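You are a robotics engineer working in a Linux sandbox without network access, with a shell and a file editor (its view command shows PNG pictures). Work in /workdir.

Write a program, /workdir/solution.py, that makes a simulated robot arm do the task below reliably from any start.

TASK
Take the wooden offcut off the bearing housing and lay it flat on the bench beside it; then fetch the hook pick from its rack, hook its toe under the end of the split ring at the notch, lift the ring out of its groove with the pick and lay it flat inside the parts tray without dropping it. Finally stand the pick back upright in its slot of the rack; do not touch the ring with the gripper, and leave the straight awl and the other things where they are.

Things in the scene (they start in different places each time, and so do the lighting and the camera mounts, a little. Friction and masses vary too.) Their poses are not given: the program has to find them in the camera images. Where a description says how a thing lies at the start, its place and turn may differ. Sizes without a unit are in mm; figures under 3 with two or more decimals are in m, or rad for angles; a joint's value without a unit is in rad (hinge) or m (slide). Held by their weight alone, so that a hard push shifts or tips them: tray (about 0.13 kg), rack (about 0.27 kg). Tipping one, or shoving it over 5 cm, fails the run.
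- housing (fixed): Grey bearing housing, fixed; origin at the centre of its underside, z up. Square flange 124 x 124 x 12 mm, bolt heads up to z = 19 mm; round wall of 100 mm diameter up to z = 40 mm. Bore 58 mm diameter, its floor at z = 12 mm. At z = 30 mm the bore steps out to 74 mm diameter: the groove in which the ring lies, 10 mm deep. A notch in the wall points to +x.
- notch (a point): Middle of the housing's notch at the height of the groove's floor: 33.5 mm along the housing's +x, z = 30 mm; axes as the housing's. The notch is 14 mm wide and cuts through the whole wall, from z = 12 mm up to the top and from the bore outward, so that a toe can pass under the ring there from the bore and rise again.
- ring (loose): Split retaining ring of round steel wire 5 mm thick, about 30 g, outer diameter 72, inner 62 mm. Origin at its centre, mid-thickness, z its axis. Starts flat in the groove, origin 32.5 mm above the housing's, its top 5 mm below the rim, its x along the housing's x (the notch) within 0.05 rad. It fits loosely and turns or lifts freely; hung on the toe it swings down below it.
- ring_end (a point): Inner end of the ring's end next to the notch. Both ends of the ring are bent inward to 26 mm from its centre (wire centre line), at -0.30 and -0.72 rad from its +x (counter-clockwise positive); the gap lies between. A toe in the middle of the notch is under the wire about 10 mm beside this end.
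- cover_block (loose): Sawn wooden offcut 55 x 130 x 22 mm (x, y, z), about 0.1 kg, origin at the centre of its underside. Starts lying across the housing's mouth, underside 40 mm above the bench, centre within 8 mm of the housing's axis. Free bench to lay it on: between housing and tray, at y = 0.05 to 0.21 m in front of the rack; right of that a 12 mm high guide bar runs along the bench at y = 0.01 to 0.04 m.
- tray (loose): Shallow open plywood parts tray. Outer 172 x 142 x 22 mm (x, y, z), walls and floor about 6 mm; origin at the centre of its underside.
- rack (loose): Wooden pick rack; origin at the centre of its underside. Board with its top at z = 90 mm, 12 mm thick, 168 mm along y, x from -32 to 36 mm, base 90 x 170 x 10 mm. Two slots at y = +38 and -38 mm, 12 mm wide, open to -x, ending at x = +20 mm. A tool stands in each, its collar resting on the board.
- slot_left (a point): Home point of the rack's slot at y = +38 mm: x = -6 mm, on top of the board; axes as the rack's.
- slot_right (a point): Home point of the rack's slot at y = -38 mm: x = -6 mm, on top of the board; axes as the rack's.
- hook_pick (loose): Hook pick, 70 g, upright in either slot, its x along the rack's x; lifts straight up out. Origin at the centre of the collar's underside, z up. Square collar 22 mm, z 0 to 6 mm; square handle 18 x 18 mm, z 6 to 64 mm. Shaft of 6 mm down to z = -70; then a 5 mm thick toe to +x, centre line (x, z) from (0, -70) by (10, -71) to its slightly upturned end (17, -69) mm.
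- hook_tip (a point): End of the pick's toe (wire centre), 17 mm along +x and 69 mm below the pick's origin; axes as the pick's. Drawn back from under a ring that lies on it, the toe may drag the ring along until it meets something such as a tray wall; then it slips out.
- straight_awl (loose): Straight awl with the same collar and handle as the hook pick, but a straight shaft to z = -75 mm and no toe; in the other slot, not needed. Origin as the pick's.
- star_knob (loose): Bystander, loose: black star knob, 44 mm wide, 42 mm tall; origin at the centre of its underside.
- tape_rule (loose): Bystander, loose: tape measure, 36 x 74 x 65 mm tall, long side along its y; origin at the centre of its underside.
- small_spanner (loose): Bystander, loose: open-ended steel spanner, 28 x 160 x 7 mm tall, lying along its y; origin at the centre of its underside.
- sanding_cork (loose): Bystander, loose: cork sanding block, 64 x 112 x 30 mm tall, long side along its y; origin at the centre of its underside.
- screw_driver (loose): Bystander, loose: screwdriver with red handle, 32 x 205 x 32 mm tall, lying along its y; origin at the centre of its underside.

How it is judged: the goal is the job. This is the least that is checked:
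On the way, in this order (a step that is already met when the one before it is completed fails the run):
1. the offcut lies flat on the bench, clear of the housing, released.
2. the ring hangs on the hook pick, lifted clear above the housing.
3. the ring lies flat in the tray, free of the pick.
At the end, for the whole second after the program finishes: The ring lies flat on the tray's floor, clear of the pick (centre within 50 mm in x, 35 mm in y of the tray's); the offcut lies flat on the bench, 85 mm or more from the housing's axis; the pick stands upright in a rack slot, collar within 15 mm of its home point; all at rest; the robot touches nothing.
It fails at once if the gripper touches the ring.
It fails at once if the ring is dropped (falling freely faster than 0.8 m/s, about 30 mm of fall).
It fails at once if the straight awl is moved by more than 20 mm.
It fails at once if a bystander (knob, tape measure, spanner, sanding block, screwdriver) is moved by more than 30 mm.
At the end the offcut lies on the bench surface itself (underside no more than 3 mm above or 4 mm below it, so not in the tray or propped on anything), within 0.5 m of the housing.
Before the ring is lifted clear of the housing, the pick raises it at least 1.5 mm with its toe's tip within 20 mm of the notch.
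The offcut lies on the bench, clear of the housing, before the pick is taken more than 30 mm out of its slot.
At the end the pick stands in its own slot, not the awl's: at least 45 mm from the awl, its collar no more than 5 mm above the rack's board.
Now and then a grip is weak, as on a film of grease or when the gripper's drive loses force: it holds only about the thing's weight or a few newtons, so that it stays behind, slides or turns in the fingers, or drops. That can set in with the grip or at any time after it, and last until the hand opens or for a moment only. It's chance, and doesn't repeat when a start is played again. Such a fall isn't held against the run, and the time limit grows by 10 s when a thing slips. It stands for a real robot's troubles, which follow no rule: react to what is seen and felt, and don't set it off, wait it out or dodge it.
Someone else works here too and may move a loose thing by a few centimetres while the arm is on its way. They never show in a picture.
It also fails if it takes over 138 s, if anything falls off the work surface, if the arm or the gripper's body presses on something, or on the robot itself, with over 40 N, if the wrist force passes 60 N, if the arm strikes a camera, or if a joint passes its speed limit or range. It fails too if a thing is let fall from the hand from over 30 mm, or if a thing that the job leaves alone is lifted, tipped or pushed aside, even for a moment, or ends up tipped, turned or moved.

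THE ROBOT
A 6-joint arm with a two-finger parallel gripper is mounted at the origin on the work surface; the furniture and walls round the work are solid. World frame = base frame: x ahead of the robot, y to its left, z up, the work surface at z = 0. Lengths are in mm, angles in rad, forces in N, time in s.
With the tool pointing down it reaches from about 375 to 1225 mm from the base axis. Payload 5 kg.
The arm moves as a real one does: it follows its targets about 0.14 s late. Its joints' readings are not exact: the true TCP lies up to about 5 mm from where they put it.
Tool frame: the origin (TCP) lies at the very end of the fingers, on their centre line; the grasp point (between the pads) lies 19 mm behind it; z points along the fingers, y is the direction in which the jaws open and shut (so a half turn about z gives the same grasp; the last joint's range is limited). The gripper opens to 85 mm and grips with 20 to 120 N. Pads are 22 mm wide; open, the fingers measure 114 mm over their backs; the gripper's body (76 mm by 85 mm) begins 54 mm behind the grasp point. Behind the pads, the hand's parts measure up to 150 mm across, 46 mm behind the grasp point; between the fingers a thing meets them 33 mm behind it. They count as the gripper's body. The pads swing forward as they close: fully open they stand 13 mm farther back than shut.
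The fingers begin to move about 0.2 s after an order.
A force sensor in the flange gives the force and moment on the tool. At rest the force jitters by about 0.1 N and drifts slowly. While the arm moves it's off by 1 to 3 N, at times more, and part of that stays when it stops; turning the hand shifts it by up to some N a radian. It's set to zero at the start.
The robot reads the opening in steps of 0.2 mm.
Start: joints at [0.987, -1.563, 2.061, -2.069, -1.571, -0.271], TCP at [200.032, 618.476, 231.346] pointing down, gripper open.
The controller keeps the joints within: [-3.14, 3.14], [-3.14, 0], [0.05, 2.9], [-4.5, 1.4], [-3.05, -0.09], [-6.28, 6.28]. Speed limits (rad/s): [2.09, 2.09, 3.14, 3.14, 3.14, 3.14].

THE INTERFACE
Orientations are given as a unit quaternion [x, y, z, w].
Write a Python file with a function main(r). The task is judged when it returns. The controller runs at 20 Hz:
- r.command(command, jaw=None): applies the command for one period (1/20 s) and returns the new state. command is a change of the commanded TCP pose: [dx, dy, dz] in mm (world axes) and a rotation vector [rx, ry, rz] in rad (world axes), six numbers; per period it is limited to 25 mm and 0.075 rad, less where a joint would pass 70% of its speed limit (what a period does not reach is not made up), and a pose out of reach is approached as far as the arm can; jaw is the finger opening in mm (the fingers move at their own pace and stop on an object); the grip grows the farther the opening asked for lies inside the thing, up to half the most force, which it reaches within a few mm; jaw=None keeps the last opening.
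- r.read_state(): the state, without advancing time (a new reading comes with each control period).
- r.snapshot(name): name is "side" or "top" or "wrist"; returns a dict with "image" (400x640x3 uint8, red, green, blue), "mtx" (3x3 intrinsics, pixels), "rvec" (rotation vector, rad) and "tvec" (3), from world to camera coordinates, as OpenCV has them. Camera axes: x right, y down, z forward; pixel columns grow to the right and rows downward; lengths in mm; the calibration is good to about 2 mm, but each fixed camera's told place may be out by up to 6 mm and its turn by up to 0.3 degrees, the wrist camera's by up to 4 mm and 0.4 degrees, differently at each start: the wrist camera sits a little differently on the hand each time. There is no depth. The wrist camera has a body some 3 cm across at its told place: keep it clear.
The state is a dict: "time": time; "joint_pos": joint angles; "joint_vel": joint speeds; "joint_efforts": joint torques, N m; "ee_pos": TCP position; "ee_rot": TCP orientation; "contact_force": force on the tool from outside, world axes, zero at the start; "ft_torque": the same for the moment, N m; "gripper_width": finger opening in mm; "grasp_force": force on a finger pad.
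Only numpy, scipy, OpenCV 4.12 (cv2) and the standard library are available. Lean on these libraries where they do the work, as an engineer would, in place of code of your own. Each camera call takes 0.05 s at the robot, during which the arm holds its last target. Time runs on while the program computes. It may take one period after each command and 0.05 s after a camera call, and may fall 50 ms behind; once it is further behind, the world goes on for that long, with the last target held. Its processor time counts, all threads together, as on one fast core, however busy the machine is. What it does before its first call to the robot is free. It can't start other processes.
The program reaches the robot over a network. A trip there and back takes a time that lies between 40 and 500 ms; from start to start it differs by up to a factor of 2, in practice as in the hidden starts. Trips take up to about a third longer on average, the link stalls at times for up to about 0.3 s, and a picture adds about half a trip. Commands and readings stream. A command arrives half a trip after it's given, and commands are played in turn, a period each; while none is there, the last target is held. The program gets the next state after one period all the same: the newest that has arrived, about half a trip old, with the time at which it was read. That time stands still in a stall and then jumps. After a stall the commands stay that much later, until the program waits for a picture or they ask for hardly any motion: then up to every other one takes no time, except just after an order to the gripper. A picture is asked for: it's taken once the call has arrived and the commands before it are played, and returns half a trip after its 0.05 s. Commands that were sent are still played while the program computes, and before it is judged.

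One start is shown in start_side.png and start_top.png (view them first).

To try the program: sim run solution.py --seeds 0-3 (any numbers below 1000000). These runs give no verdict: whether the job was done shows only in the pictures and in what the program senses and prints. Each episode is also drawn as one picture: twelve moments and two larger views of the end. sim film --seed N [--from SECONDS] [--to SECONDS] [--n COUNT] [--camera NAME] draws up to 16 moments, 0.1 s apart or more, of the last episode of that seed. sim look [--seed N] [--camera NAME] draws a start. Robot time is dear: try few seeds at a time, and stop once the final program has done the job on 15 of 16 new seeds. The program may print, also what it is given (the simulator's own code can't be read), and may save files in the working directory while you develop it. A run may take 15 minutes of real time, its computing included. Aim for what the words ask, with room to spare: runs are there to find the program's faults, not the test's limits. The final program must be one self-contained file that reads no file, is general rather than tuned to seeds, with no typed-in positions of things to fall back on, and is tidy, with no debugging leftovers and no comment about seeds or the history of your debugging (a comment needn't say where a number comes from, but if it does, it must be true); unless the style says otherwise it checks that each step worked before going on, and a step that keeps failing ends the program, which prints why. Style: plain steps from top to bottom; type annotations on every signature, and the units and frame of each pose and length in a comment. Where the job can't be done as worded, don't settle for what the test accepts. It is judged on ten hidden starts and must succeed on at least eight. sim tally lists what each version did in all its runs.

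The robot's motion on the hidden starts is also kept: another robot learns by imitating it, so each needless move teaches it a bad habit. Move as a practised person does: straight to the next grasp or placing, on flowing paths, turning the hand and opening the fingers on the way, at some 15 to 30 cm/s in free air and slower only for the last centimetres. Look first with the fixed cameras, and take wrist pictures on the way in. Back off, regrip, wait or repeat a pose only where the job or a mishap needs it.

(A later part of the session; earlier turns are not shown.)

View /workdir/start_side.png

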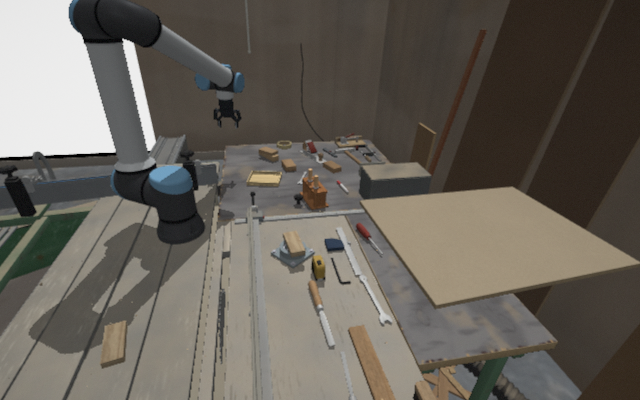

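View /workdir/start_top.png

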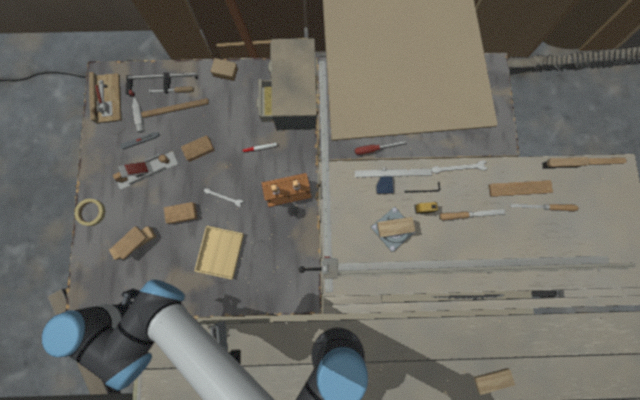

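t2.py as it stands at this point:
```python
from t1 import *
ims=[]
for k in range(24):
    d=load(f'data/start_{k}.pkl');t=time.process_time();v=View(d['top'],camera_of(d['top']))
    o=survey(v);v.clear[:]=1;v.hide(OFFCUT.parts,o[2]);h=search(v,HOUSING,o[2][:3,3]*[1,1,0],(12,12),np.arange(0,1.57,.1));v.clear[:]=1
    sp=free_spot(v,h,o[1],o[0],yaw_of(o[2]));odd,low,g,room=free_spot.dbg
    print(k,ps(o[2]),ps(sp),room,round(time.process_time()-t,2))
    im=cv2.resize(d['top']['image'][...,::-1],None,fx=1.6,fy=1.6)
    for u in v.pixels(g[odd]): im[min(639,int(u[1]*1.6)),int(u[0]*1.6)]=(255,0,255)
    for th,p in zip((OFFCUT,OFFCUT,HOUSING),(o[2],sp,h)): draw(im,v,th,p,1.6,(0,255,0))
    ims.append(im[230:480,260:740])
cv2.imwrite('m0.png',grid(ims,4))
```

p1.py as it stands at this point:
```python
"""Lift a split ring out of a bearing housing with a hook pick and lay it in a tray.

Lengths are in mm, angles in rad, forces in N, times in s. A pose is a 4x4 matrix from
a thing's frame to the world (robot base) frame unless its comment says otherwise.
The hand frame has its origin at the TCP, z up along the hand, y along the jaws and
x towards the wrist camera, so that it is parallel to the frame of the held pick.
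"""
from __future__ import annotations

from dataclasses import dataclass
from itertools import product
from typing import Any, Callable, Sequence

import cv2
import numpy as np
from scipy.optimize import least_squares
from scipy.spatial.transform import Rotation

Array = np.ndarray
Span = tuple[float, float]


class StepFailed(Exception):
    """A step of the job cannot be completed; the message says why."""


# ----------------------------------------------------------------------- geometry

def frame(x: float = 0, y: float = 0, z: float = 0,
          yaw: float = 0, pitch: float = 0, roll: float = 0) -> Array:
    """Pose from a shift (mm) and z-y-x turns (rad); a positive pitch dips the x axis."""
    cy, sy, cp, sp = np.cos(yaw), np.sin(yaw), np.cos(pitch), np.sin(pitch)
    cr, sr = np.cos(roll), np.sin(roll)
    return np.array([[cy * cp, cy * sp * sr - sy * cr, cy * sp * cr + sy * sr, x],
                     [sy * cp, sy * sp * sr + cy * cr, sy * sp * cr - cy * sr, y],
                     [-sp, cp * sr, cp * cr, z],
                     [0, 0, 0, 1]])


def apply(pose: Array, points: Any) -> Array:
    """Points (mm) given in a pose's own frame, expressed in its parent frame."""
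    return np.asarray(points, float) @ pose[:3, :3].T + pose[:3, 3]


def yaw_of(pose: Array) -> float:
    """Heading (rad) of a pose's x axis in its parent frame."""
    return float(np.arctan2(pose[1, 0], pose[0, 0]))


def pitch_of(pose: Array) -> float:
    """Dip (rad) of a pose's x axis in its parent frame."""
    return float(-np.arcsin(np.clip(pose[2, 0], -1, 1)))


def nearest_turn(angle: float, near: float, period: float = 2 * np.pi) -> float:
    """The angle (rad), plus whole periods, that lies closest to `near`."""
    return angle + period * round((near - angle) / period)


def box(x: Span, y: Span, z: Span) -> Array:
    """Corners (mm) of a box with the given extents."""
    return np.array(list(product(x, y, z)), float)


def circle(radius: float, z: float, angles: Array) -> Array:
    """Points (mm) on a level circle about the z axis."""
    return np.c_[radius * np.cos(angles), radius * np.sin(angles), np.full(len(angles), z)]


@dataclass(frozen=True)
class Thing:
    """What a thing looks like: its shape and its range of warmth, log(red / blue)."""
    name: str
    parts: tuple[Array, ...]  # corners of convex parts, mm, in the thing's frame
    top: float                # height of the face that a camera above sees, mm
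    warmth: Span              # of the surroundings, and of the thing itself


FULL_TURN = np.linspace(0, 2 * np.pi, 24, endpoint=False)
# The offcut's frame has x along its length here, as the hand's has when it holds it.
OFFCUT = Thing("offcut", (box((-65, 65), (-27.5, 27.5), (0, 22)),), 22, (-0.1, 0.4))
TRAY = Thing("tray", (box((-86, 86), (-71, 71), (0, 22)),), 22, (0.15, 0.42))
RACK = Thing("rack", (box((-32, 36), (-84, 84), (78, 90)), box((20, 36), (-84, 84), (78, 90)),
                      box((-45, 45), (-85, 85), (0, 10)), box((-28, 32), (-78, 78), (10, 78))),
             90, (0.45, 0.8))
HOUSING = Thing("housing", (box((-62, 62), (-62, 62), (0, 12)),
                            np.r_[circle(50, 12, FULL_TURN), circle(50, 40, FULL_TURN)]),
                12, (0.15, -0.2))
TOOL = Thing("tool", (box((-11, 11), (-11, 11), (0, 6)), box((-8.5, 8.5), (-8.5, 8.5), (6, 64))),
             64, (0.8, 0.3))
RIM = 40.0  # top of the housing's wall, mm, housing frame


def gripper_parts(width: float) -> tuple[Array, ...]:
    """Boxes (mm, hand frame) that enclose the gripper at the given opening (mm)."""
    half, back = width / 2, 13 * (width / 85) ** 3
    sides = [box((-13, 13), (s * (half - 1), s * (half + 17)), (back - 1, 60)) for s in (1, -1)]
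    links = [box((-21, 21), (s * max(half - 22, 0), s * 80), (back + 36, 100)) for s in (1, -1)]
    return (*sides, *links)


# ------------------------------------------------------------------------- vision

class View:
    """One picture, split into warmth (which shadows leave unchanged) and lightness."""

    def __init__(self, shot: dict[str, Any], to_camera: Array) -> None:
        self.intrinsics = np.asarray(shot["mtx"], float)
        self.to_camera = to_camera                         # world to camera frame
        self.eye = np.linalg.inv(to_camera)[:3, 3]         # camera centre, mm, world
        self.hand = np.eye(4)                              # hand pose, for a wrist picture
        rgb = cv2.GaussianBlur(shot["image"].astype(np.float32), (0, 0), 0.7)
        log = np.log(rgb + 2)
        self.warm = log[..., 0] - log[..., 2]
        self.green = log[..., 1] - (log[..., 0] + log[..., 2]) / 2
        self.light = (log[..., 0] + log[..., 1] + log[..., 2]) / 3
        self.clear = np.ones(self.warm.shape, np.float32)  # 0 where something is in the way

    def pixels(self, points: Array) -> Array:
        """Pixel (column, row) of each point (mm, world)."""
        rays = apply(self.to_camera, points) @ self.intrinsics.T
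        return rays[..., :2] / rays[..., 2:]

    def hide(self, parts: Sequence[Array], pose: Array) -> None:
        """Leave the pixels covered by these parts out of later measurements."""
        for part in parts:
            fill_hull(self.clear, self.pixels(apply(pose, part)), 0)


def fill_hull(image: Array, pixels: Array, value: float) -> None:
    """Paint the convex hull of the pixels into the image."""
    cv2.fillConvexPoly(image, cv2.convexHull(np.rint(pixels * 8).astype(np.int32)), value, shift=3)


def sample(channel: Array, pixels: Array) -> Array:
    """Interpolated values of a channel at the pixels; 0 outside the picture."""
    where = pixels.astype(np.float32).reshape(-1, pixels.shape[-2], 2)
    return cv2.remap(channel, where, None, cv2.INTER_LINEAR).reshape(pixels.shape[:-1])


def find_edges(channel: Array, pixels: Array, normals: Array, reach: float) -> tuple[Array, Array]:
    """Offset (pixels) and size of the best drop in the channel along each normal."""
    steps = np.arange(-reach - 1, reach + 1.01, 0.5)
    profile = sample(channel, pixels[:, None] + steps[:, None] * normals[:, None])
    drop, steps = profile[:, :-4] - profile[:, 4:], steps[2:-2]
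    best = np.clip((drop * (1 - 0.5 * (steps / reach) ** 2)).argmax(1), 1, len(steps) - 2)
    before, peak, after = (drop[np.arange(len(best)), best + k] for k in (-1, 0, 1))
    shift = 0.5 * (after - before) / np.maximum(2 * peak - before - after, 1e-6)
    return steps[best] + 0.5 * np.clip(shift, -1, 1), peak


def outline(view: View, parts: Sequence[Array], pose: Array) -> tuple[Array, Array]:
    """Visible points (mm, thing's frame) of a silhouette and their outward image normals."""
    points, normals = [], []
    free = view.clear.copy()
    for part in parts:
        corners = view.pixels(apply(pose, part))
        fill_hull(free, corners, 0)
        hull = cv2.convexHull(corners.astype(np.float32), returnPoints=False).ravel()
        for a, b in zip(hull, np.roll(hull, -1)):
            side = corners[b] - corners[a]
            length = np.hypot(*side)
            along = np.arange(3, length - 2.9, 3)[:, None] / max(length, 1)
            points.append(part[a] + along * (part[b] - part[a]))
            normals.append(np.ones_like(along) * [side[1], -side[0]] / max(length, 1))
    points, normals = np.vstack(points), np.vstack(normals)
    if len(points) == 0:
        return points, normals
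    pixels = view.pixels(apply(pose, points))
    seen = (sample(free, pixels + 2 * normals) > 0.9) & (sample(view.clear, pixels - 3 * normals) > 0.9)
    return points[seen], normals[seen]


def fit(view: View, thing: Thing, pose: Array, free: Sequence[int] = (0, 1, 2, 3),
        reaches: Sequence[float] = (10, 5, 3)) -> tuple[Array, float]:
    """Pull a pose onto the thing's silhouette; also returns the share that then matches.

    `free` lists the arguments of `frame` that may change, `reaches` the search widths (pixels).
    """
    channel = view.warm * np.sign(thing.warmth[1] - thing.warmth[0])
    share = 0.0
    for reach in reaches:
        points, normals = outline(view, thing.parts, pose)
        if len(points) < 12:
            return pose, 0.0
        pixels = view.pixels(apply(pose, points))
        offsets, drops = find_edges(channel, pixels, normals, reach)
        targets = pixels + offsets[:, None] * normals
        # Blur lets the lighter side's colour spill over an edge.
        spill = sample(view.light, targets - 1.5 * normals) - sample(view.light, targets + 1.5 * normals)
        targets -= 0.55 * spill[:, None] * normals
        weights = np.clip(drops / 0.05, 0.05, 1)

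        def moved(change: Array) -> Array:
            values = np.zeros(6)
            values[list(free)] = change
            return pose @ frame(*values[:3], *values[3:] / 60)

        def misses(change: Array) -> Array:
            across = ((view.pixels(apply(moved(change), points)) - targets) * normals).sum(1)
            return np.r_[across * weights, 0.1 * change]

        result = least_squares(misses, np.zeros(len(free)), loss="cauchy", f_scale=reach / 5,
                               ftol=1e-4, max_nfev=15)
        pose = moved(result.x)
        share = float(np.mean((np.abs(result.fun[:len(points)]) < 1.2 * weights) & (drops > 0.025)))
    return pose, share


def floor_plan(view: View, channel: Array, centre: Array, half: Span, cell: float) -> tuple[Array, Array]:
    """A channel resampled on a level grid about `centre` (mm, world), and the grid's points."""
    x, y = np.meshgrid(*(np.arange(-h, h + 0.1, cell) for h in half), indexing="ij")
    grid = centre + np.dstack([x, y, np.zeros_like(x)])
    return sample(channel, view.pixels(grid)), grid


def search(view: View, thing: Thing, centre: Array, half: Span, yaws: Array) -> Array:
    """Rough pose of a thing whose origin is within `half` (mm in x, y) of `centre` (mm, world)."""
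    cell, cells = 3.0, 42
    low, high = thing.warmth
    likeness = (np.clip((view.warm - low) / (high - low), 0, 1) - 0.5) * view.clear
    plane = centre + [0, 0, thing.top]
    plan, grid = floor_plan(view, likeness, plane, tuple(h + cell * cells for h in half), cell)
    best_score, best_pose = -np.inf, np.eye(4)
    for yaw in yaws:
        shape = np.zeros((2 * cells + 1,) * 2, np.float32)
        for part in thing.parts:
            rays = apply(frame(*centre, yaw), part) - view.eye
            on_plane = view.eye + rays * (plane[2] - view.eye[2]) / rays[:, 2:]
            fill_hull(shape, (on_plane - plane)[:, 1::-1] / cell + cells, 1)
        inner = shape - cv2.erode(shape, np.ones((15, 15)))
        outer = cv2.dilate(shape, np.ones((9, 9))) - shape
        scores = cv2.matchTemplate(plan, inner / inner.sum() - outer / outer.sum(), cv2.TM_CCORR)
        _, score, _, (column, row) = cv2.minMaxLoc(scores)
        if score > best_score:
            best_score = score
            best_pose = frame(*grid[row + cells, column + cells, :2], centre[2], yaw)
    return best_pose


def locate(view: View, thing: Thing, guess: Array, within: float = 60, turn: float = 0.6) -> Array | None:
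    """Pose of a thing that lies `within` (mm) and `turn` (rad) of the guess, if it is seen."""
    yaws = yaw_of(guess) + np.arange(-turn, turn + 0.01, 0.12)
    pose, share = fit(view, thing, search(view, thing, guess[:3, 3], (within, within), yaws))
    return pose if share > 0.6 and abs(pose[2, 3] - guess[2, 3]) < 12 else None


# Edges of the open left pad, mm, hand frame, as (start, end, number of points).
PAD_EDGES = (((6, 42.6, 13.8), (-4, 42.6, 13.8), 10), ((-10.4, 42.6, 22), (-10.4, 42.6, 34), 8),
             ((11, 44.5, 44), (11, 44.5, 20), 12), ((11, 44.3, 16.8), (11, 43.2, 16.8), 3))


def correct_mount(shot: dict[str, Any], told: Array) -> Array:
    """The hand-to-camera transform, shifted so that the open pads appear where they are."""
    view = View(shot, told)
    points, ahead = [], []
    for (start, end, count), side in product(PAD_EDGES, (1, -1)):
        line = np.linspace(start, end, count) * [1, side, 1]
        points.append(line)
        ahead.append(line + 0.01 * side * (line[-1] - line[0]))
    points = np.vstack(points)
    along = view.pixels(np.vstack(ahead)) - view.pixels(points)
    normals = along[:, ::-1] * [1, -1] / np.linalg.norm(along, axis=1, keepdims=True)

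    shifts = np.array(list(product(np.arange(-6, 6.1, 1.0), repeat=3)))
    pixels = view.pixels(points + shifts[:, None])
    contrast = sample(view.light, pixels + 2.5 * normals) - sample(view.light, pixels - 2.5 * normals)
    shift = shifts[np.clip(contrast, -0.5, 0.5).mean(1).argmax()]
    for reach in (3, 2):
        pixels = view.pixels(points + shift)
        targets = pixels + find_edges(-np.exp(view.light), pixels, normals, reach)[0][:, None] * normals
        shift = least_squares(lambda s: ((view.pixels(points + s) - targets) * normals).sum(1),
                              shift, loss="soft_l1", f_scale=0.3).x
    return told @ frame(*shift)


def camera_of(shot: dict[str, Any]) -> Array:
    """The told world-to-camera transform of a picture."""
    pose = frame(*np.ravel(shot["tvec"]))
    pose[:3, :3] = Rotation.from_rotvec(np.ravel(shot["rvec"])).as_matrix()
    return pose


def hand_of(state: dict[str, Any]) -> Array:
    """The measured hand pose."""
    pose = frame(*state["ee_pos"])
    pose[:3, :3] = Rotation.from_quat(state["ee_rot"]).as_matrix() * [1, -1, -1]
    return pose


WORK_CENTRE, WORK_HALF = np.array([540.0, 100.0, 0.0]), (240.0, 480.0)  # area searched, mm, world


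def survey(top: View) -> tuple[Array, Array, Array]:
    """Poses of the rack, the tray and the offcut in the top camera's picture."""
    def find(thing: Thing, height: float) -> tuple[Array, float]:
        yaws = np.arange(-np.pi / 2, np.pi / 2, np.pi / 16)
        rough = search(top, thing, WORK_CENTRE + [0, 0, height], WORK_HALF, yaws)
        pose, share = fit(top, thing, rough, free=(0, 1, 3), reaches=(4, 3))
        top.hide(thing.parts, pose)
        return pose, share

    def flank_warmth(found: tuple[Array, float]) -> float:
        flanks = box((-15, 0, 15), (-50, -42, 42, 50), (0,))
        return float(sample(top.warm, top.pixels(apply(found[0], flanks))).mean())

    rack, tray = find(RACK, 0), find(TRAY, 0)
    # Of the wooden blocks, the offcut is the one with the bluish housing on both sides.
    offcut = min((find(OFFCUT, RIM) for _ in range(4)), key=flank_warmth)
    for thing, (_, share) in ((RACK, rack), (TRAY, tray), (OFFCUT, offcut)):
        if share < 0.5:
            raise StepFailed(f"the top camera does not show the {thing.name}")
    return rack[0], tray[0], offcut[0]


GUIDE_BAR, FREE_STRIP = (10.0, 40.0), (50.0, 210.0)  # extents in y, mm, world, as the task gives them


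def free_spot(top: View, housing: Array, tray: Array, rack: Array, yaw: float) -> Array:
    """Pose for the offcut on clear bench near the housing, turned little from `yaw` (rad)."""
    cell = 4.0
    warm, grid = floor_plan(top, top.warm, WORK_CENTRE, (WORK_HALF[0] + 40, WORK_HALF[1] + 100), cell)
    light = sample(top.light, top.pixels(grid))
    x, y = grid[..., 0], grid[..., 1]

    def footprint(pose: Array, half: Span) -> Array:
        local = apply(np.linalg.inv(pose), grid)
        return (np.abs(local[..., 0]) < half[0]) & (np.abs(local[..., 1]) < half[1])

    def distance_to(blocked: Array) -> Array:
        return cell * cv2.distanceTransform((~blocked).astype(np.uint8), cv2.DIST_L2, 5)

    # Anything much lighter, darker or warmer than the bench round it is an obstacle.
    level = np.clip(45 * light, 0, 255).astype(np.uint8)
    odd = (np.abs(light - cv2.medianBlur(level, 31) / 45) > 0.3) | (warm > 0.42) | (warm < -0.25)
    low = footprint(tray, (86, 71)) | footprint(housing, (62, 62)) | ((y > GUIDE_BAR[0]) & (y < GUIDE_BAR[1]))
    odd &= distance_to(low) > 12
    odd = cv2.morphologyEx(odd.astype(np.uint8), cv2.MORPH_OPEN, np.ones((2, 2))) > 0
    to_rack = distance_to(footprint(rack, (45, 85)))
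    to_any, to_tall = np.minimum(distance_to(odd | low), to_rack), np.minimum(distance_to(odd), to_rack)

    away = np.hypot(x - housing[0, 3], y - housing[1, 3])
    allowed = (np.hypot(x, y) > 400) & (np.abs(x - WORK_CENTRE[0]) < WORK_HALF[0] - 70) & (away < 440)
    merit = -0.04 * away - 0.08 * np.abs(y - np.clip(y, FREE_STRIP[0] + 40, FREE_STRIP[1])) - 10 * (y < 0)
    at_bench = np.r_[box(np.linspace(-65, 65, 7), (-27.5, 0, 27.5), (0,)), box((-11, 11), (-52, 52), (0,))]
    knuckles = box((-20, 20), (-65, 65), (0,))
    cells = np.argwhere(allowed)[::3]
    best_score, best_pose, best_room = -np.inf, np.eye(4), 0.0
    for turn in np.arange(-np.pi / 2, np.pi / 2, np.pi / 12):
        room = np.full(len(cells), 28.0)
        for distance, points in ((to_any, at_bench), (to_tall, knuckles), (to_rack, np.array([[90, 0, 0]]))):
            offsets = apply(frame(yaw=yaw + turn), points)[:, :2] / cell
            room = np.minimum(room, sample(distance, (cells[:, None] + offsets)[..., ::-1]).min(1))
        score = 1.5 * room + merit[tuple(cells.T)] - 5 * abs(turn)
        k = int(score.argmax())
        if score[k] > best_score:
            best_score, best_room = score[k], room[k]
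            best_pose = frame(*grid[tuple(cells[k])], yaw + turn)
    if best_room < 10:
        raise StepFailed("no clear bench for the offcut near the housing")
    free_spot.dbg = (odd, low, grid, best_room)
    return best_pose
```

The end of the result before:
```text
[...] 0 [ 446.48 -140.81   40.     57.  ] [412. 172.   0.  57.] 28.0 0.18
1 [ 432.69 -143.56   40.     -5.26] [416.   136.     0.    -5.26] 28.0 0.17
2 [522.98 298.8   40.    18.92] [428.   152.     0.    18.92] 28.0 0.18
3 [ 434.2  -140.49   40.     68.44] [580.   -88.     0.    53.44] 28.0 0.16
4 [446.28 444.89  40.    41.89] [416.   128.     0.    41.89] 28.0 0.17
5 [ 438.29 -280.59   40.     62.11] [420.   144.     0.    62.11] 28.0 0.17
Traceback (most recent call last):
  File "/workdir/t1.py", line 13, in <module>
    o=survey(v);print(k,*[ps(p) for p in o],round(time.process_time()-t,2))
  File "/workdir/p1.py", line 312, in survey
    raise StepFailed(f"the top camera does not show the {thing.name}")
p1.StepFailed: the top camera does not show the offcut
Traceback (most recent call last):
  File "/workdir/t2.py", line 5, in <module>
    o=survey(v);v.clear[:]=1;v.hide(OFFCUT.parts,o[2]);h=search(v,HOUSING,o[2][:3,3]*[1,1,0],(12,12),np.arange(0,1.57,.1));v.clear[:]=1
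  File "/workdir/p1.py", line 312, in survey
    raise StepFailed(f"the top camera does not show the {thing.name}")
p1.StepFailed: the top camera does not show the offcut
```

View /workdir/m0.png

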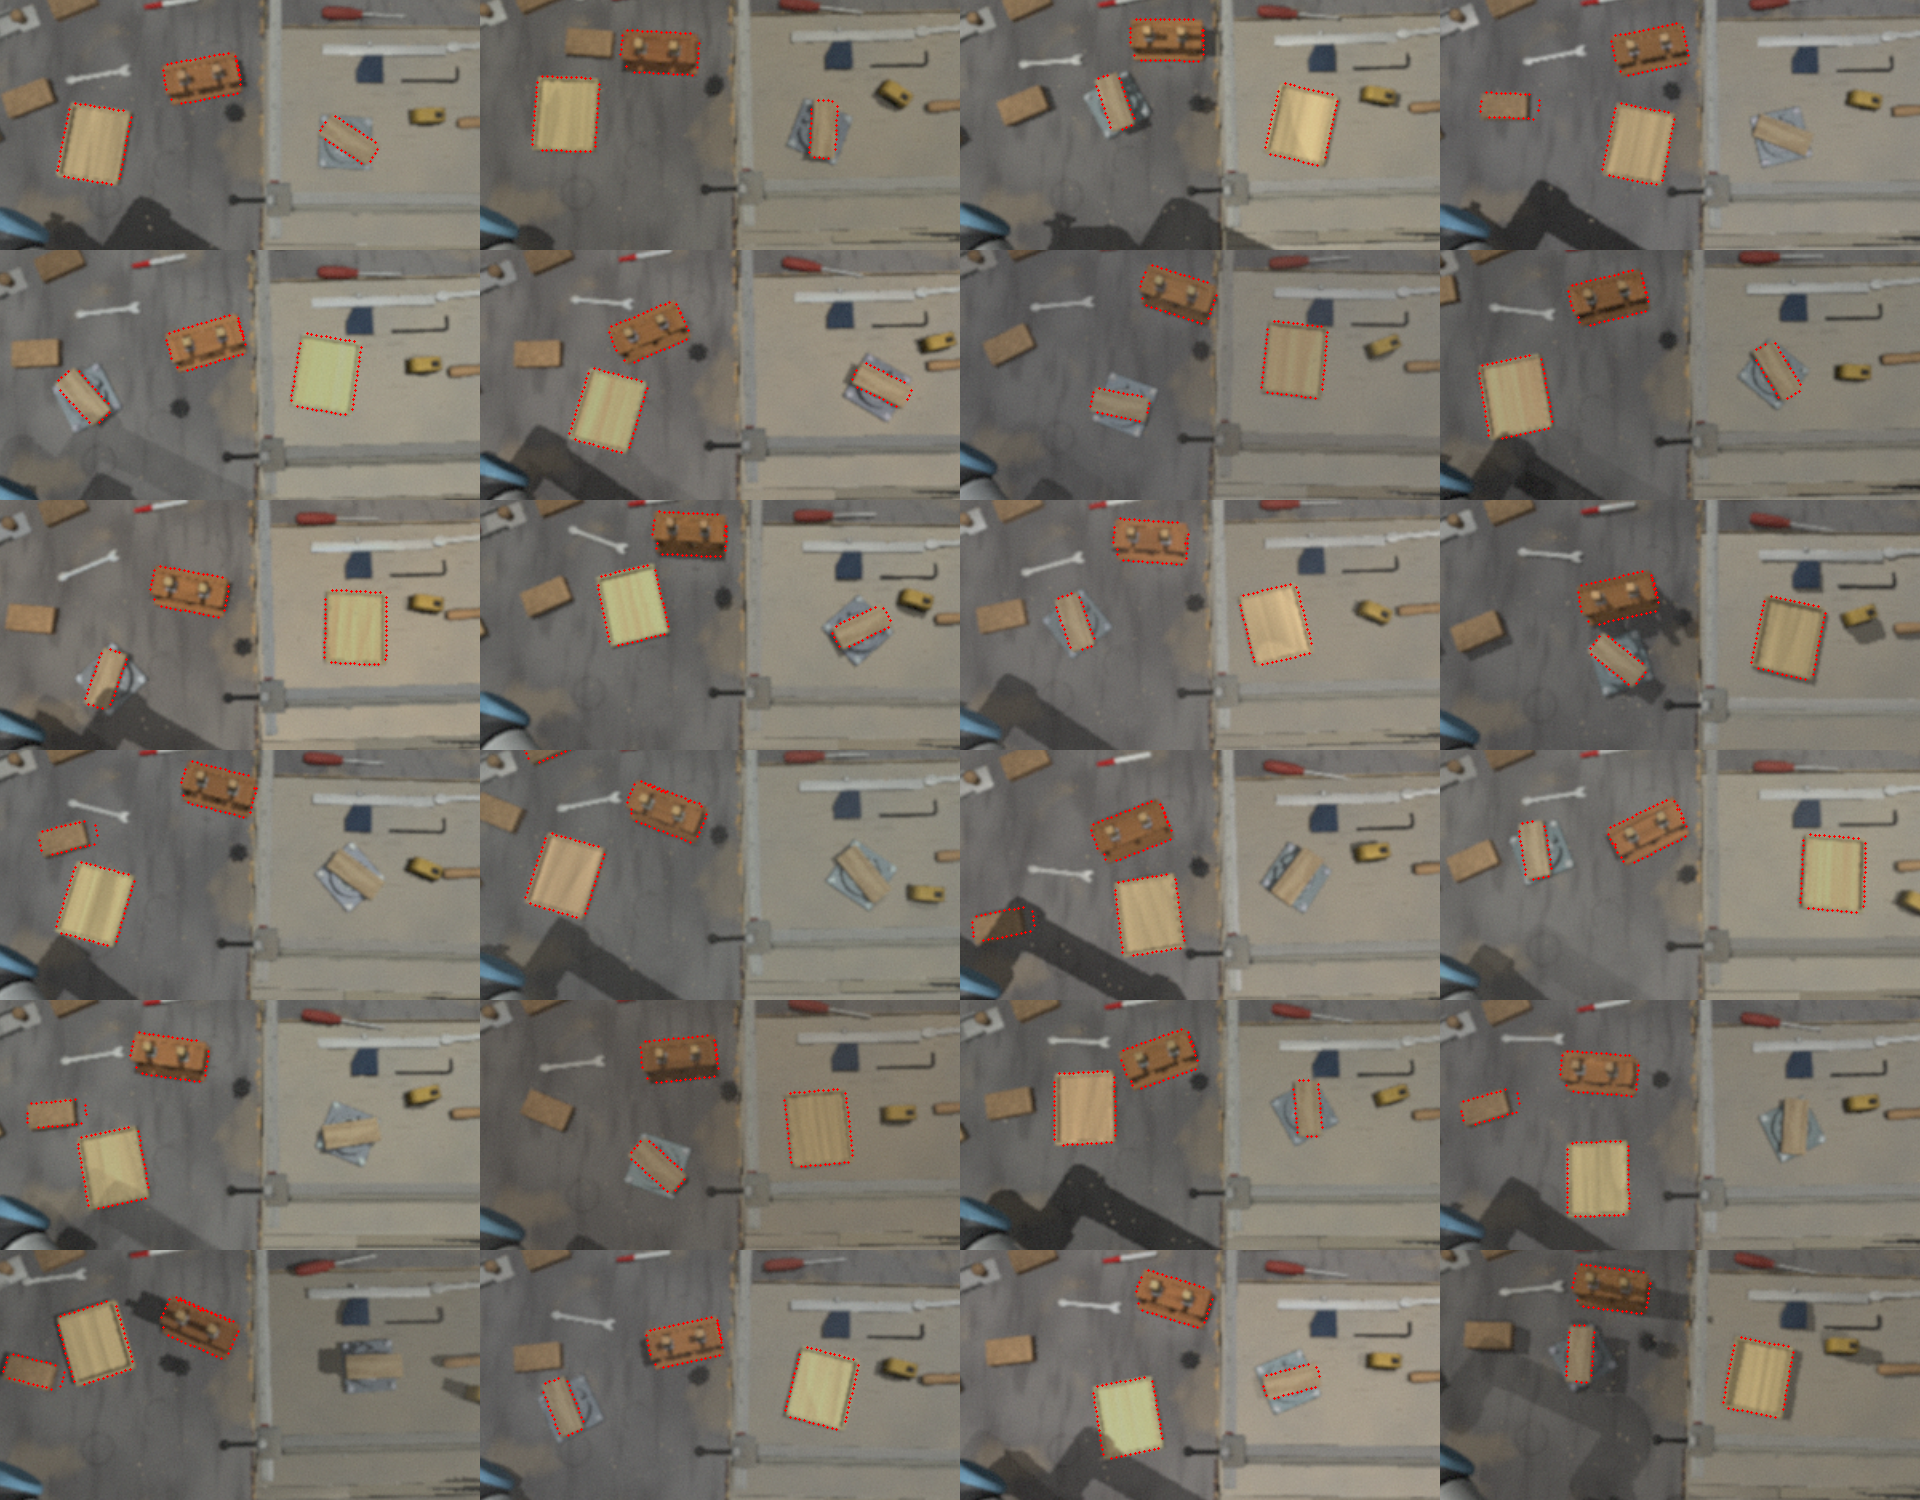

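```bash
cd /workdir; python3 - <<'E'
s=open('p1.py').read()
s=s.replace("""        return float(sample(top.warm, top.pixels(apply(found[0], flanks))).mean())
""","""        warmth = np.maximum(sample(top.warm, top.pixels(apply(found[0], flanks))), -0.15)
        print('   ',found[0][:2,3],found[1],warmth.mean()) #DBG
        return float(warmth.mean()) - 0.3 * found[1]
""")
open('p1.py','w').write(s)
E
python3 t1.py | tail -21; python3 t2.py;  sed -i '/#DBG/d' p1.py
```

View /workdir/m0.png

```text
rack 2 [588.   199.     0.    11.46] [589.79 199.78   1.18  11.64] 1.0 0.019
rack 11 [591.   199.     0.    11.46] [590.05 199.74   1.56  11.63] 1.0 0.018
rack 13 [591.   199.     0.    11.46] [590.99 199.46   1.91  11.8 ] 0.82 0.017
rack 14 [591.   199.     0.    11.46] [589.73 199.71   1.27  11.67] 0.98 0.017
rack 15 [588.   199.     0.    11.46] [589.45 199.74   1.11  11.71] 0.9 0.017
rack 16 [588.   196.     0.    11.46] [589.24 198.51   1.48  11.7 ] 0.97 0.022
rack 17 [591.   196.     0.    11.46] [589.71 198.43   0.71  11.75] 0.95 0.018
rack 18 [591.   199.     0.    11.46] [591.04 198.16   0.76  11.92] 0.79 0.017
housing 9 [ 443.   -140.      0.     -6.88] [ 443.03 -141.3    -1.5    -2.85] 0.92 0.019
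housing 10 [ 446.   -143.      0.     -6.88] [ 444.4  -141.71   -1.54   -2.81] 0.88 0.019
offcut 11 [407.   197.     0.    54.43] [406.55 197.48   0.26  57.38] 1.0 0.017
offcut 12 [407.   197.     0.    54.43] [407.52 197.18   1.47  57.3 ] 1.0 0.015
offcut 13 [407.   197.     0.    54.43] [407.04 196.48   2.44  57.43] 1.0 0.016
offcut 16 [404.   194.     0.    54.43] [406.13 195.67   1.    57.24] 1.0 0.017
offcut 17 [407.   194.     0.    54.43] [406.52 195.7    1.38  57.28] 1.0 0.017
offcut 3 [ 443.   -143.     40.     54.43] [ 445.36 -141.91   41.38   57.35] 1.0 0.018
offcut 4 [ 446.   -143.     40.     54.43] [ 445.72 -141.92   41.2    57.35] 1.0 0.016
offcut 5 [ 446.   -143.     40.     61.31] [ 446.02 -141.95   40.76   57.29] 0.98 0.017
tray 1 [434.   453.     0.    -5.73] [435.26 452.31   1.93  -7.86] 1.0 0.018
tray 2 [434.   453.     0.    -5.73] [435.28 452.31   1.93  -7.87] 1.0 0.016
tray 15 [434.   450.     0.    -5.73] [434.61 452.42   1.45  -7.84] 1.0 0.015
    [ 446.48 -140.81] 1.0 -0.07995012
    [778.62 497.43] 0.6923076923076923 0.077814385
    [544.19 587.78] 0.7407407407407407 0.047282267
    [ 734.99 -155.83] 0.5384615384615384 0.08284941
0 [ 446.48 -140.81   40.     57.  ] [412. 172.   0.  57.] 28.0 0.18
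    [ 432.69 -143.56] 1.0 -0.077747665
    [770.32 505.78] 0.7307692307692307 0.08816156
    [644.82 405.1 ] 0.7307692307692307 0.104596935
    [ 706.64 -113.03] 0.5 0.09504729
1 [ 432.69 -143.56   40.     -5.26] [416.   136.     0.    -5.26] 28.0 0.16
    [522.98 298.8 ] 1.0 -0.08530309
    [516.72 524.47] 0.7307692307692307 0.05969891
    [779.87 501.7 ] 0.7692307692307693 0.086975016
    [ 709.54 -105.53] 0.5384615384615384 0.07883317
2 [522.98 298.8   40.    18.92] [428.   152.     0.    18.92] 28.0 0.17
    [509.79 495.79] 0.6923076923076923 0.019911127
    [764.66 514.18] 0.8846153846153846 0.0472351
    [ 434.2  -140.49] 1.0 -0.07915398
    [ 735.71 -101.19] 0.7692307692307693 0.076643735
3 [ 434.2  -140.49   40.     68.44] [580.   -88.     0.    53.44] 28.0 0.16
    [446.28 444.89] 1.0 -0.10808132
    [549.02 544.1 ] 0.8518518518518519 0.029303627
    [769.04 495.51] 0.8461538461538461 0.05288734
    [444. 442.] 0.0 -0.106636055
4 [446.28 444.89  40.    41.89] [416.   128.     0.    41.89] 28.0 0.18
    [ 438.29 -280.59] 1.0 -0.05954507
    [773.16 495.15] 0.8461538461538461 0.07829044
    [527.04 510.91] 0.7692307692307693 0.05690938
    [ 707.18 -117.69] 0.46153846153846156 0.14256229
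5 [ 438.29 -280.59   40.     62.11] [420.   144.     0.    62.11] 28.0 0.17
    [381.18 267.31] 1.0 -0.11576778
    [521.58 526.53] 0.7692307692307693 0.020443514
    [774.63 497.31] 0.8076923076923077 0.03652734
    [384. 268.] 0.0 -0.11791242
6 [381.18 267.31  40.    80.08] [516.   208.     0.    80.08] 28.0 0.16
    [ 465.03 -148.58] 1.0 -0.07750169
    [775.01 500.32] 0.8076923076923077 0.058533803
    [ 714.42 -129.16] 0.3076923076923077 0.08928459
    [ 465. -146.] 0.0 -0.07782115
7 [ 465.03 -148.58   40.     30.01] [436.   124.     0.    30.01] 28.0 0.17
    [358.03 396.59] 1.0 -0.03470268
    [498.77 561.04] 0.8148148148148148 0.08045948
    [773.3  496.14] 0.8076923076923077 0.107480355
    [ 701.06 -114.75] 0.46153846153846156 0.13503729
8 [358.03 396.59  40.   -18.89] [380.   212.     0.   -18.89] 28.0 0.17
    [ 468.11 -218.29] 1.0 -0.10336504
    [538.27 511.82] 0.6153846153846154 0.057400957
    [781.27 498.78] 0.8076923076923077 0.083206706
    [ 712.74 -125.95] 0.38461538461538464 0.14776587
9 [ 468.11 -218.29   40.    -63.75] [440.   136.     0.   -63.75] 28.0 0.18
    [476.79 370.86] 1.0 -0.07191346
    [493.85 550.41] 0.7692307692307693 0.048569996
    [773.43 499.81] 0.6923076923076923 0.08796537
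    [477. 370.] 0.0 -0.0713224
10 [476.79 370.86  40.    19.15] [480.   208.     0.    19.15] 28.0 0.16
    [397.89 236.28] 1.0 -0.124608435
    [463.22 548.16] 0.6428571428571429 0.045416307
    [763.94 496.32] 0.7692307692307693 0.07467301
    [399. 235.] 0.0 -0.12461445
11 [397.89 236.28  40.    52.58] [708.   164.     0.    52.58] 28.0 0.16
    [544.62 496.17] 0.7307692307692307 0.02822926
    [767.38 522.52] 0.8461538461538461 0.042712975
    [ 474.51 -181.76] 1.0 -0.06071681
    [ 488.45 -377.93] 0.38461538461538464 0.12968376
12 [ 474.51 -181.76   40.     54.38] [420.   136.     0.    54.38] 28.0 0.16
    [778.99 501.  ] 0.7307692307692307 0.059945673
    [ 451.18 -223.41] 1.0 -0.08549136
    [ 709.   -112.11] 0.5 0.08789716
    [595.81 585.  ] 0.3076923076923077 0.026207253
13 [ 451.18 -223.41   40.     37.29] [432.   128.     0.    37.29] 28.0 0.17
    [380.67 550.59] 0.5666666666666667 0.04464948
    [ 474.35 -117.98] 1.0 -0.075779654
    [768.95 505.82] 0.6538461538461539 0.092580445
    [ 710.34 -111.74] 0.4230769230769231 0.09340131
14 [ 474.35 -117.98   40.    -38.74] [708.   116.     0.   -23.74] 26.913963317871094 0.17
    [527.58 439.87] 1.0 -0.08068652
    [507.15 570.4 ] 0.8076923076923077 0.06270988
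    [772.08 501.29] 0.7307692307692307 0.07674353
    [528. 436.] 0.0 -0.08243931
15 [527.58 439.87  40.    11.11] [380.   212.     0.    11.11] 28.0 0.17
    [483.09 527.96] 0.7307692307692307 0.03313019
    [ 434.54 -161.39] 1.0 -0.08010892
    [769.57 493.21] 0.8076923076923077 0.07176631
    [ 697.16 -114.55] 0.6153846153846154 0.04980585
16 [ 434.54 -161.39   40.    -81.  ] [436. 152.   0. -81.] 28.0 0.17
    [361.17 243.67] 1.0 -0.051899165
    [489.   484.77] 0.5714285714285714 0.08948029
    [768.93 500.88] 0.8076923076923077 0.11168146
    [ 705.37 -125.52] 0.4230769230769231 0.13061962
17 [361.17 243.67  40.    47.44] [476.   164.     0.    77.44] 24.038280487060547 0.17
    [ 502.66 -141.38] 1.0 -0.08026971
    [523.82 549.82] 0.8076923076923077 0.04432377
    [773.93 502.21] 0.7692307692307693 0.07366436
    [ 716.53 -121.89] 0.4230769230769231 0.12810437
18 [ 502.66 -141.38   40.      2.83] [468.   120.     0.     2.83] 28.0 0.17
    [525.59 546.12] 0.7692307692307693 0.04385795
    [775.2  505.55] 0.7692307692307693 0.072693944
    [ 464.74 -168.81] 1.0 -0.07738991
    [ 703.2  -113.78] 0.5769230769230769 0.047485057
19 [ 464.74 -168.81   40.     -5.9 ] [464.  120.    0.   -5.9] 28.0 0.17
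    [478.66 552.1 ] 0.5357142857142857 0.029001303
    [769.73 492.73] 0.7307692307692307 0.07675943
    [ 478.41 -238.1 ] 1.0 -0.07390436
    [ 702.4  -136.54] 0.4230769230769231 0.05298257
20 [ 478.41 -238.1    40.    -89.05] [408.   132.     0.   -89.05] 28.0 0.16
    [405.32 448.36] 1.0 -0.07907104
    [522.45 505.57] 0.8076923076923077 0.02149622
    [783.11 506.98] 0.8076923076923077 0.043376386
    [405. 445.] 0.0 -0.08579954
21 [405.32 448.36  40.    25.2 ] [396.  208.    0.   25.2] 27.880237579345703 0.16
    [ 468.96 -118.76] 1.0 -0.10667931
    [537.47 535.66] 0.6538461538461539 0.053733733
    [774.96 496.42] 0.8076923076923077 0.07505547
    [ 720.05 -127.78] 0.38461538461538464 0.1260154
22 [ 468.96 -118.76   40.    -74.71] [408.   120.     0.     0.29] 25.72287368774414 0.17
    [502.91 304.78] 1.0 -0.07650965
    [540.06 509.51] 0.5769230769230769 0.06105359
    [775.41 493.89] 0.7307692307692307 0.104675435
    [ 717.59 -114.02] 0.5 0.13143907
23 [502.91 304.78  40.    -0.7 ] [432.  164.    0.   -0.7] 28.0 0.16
```

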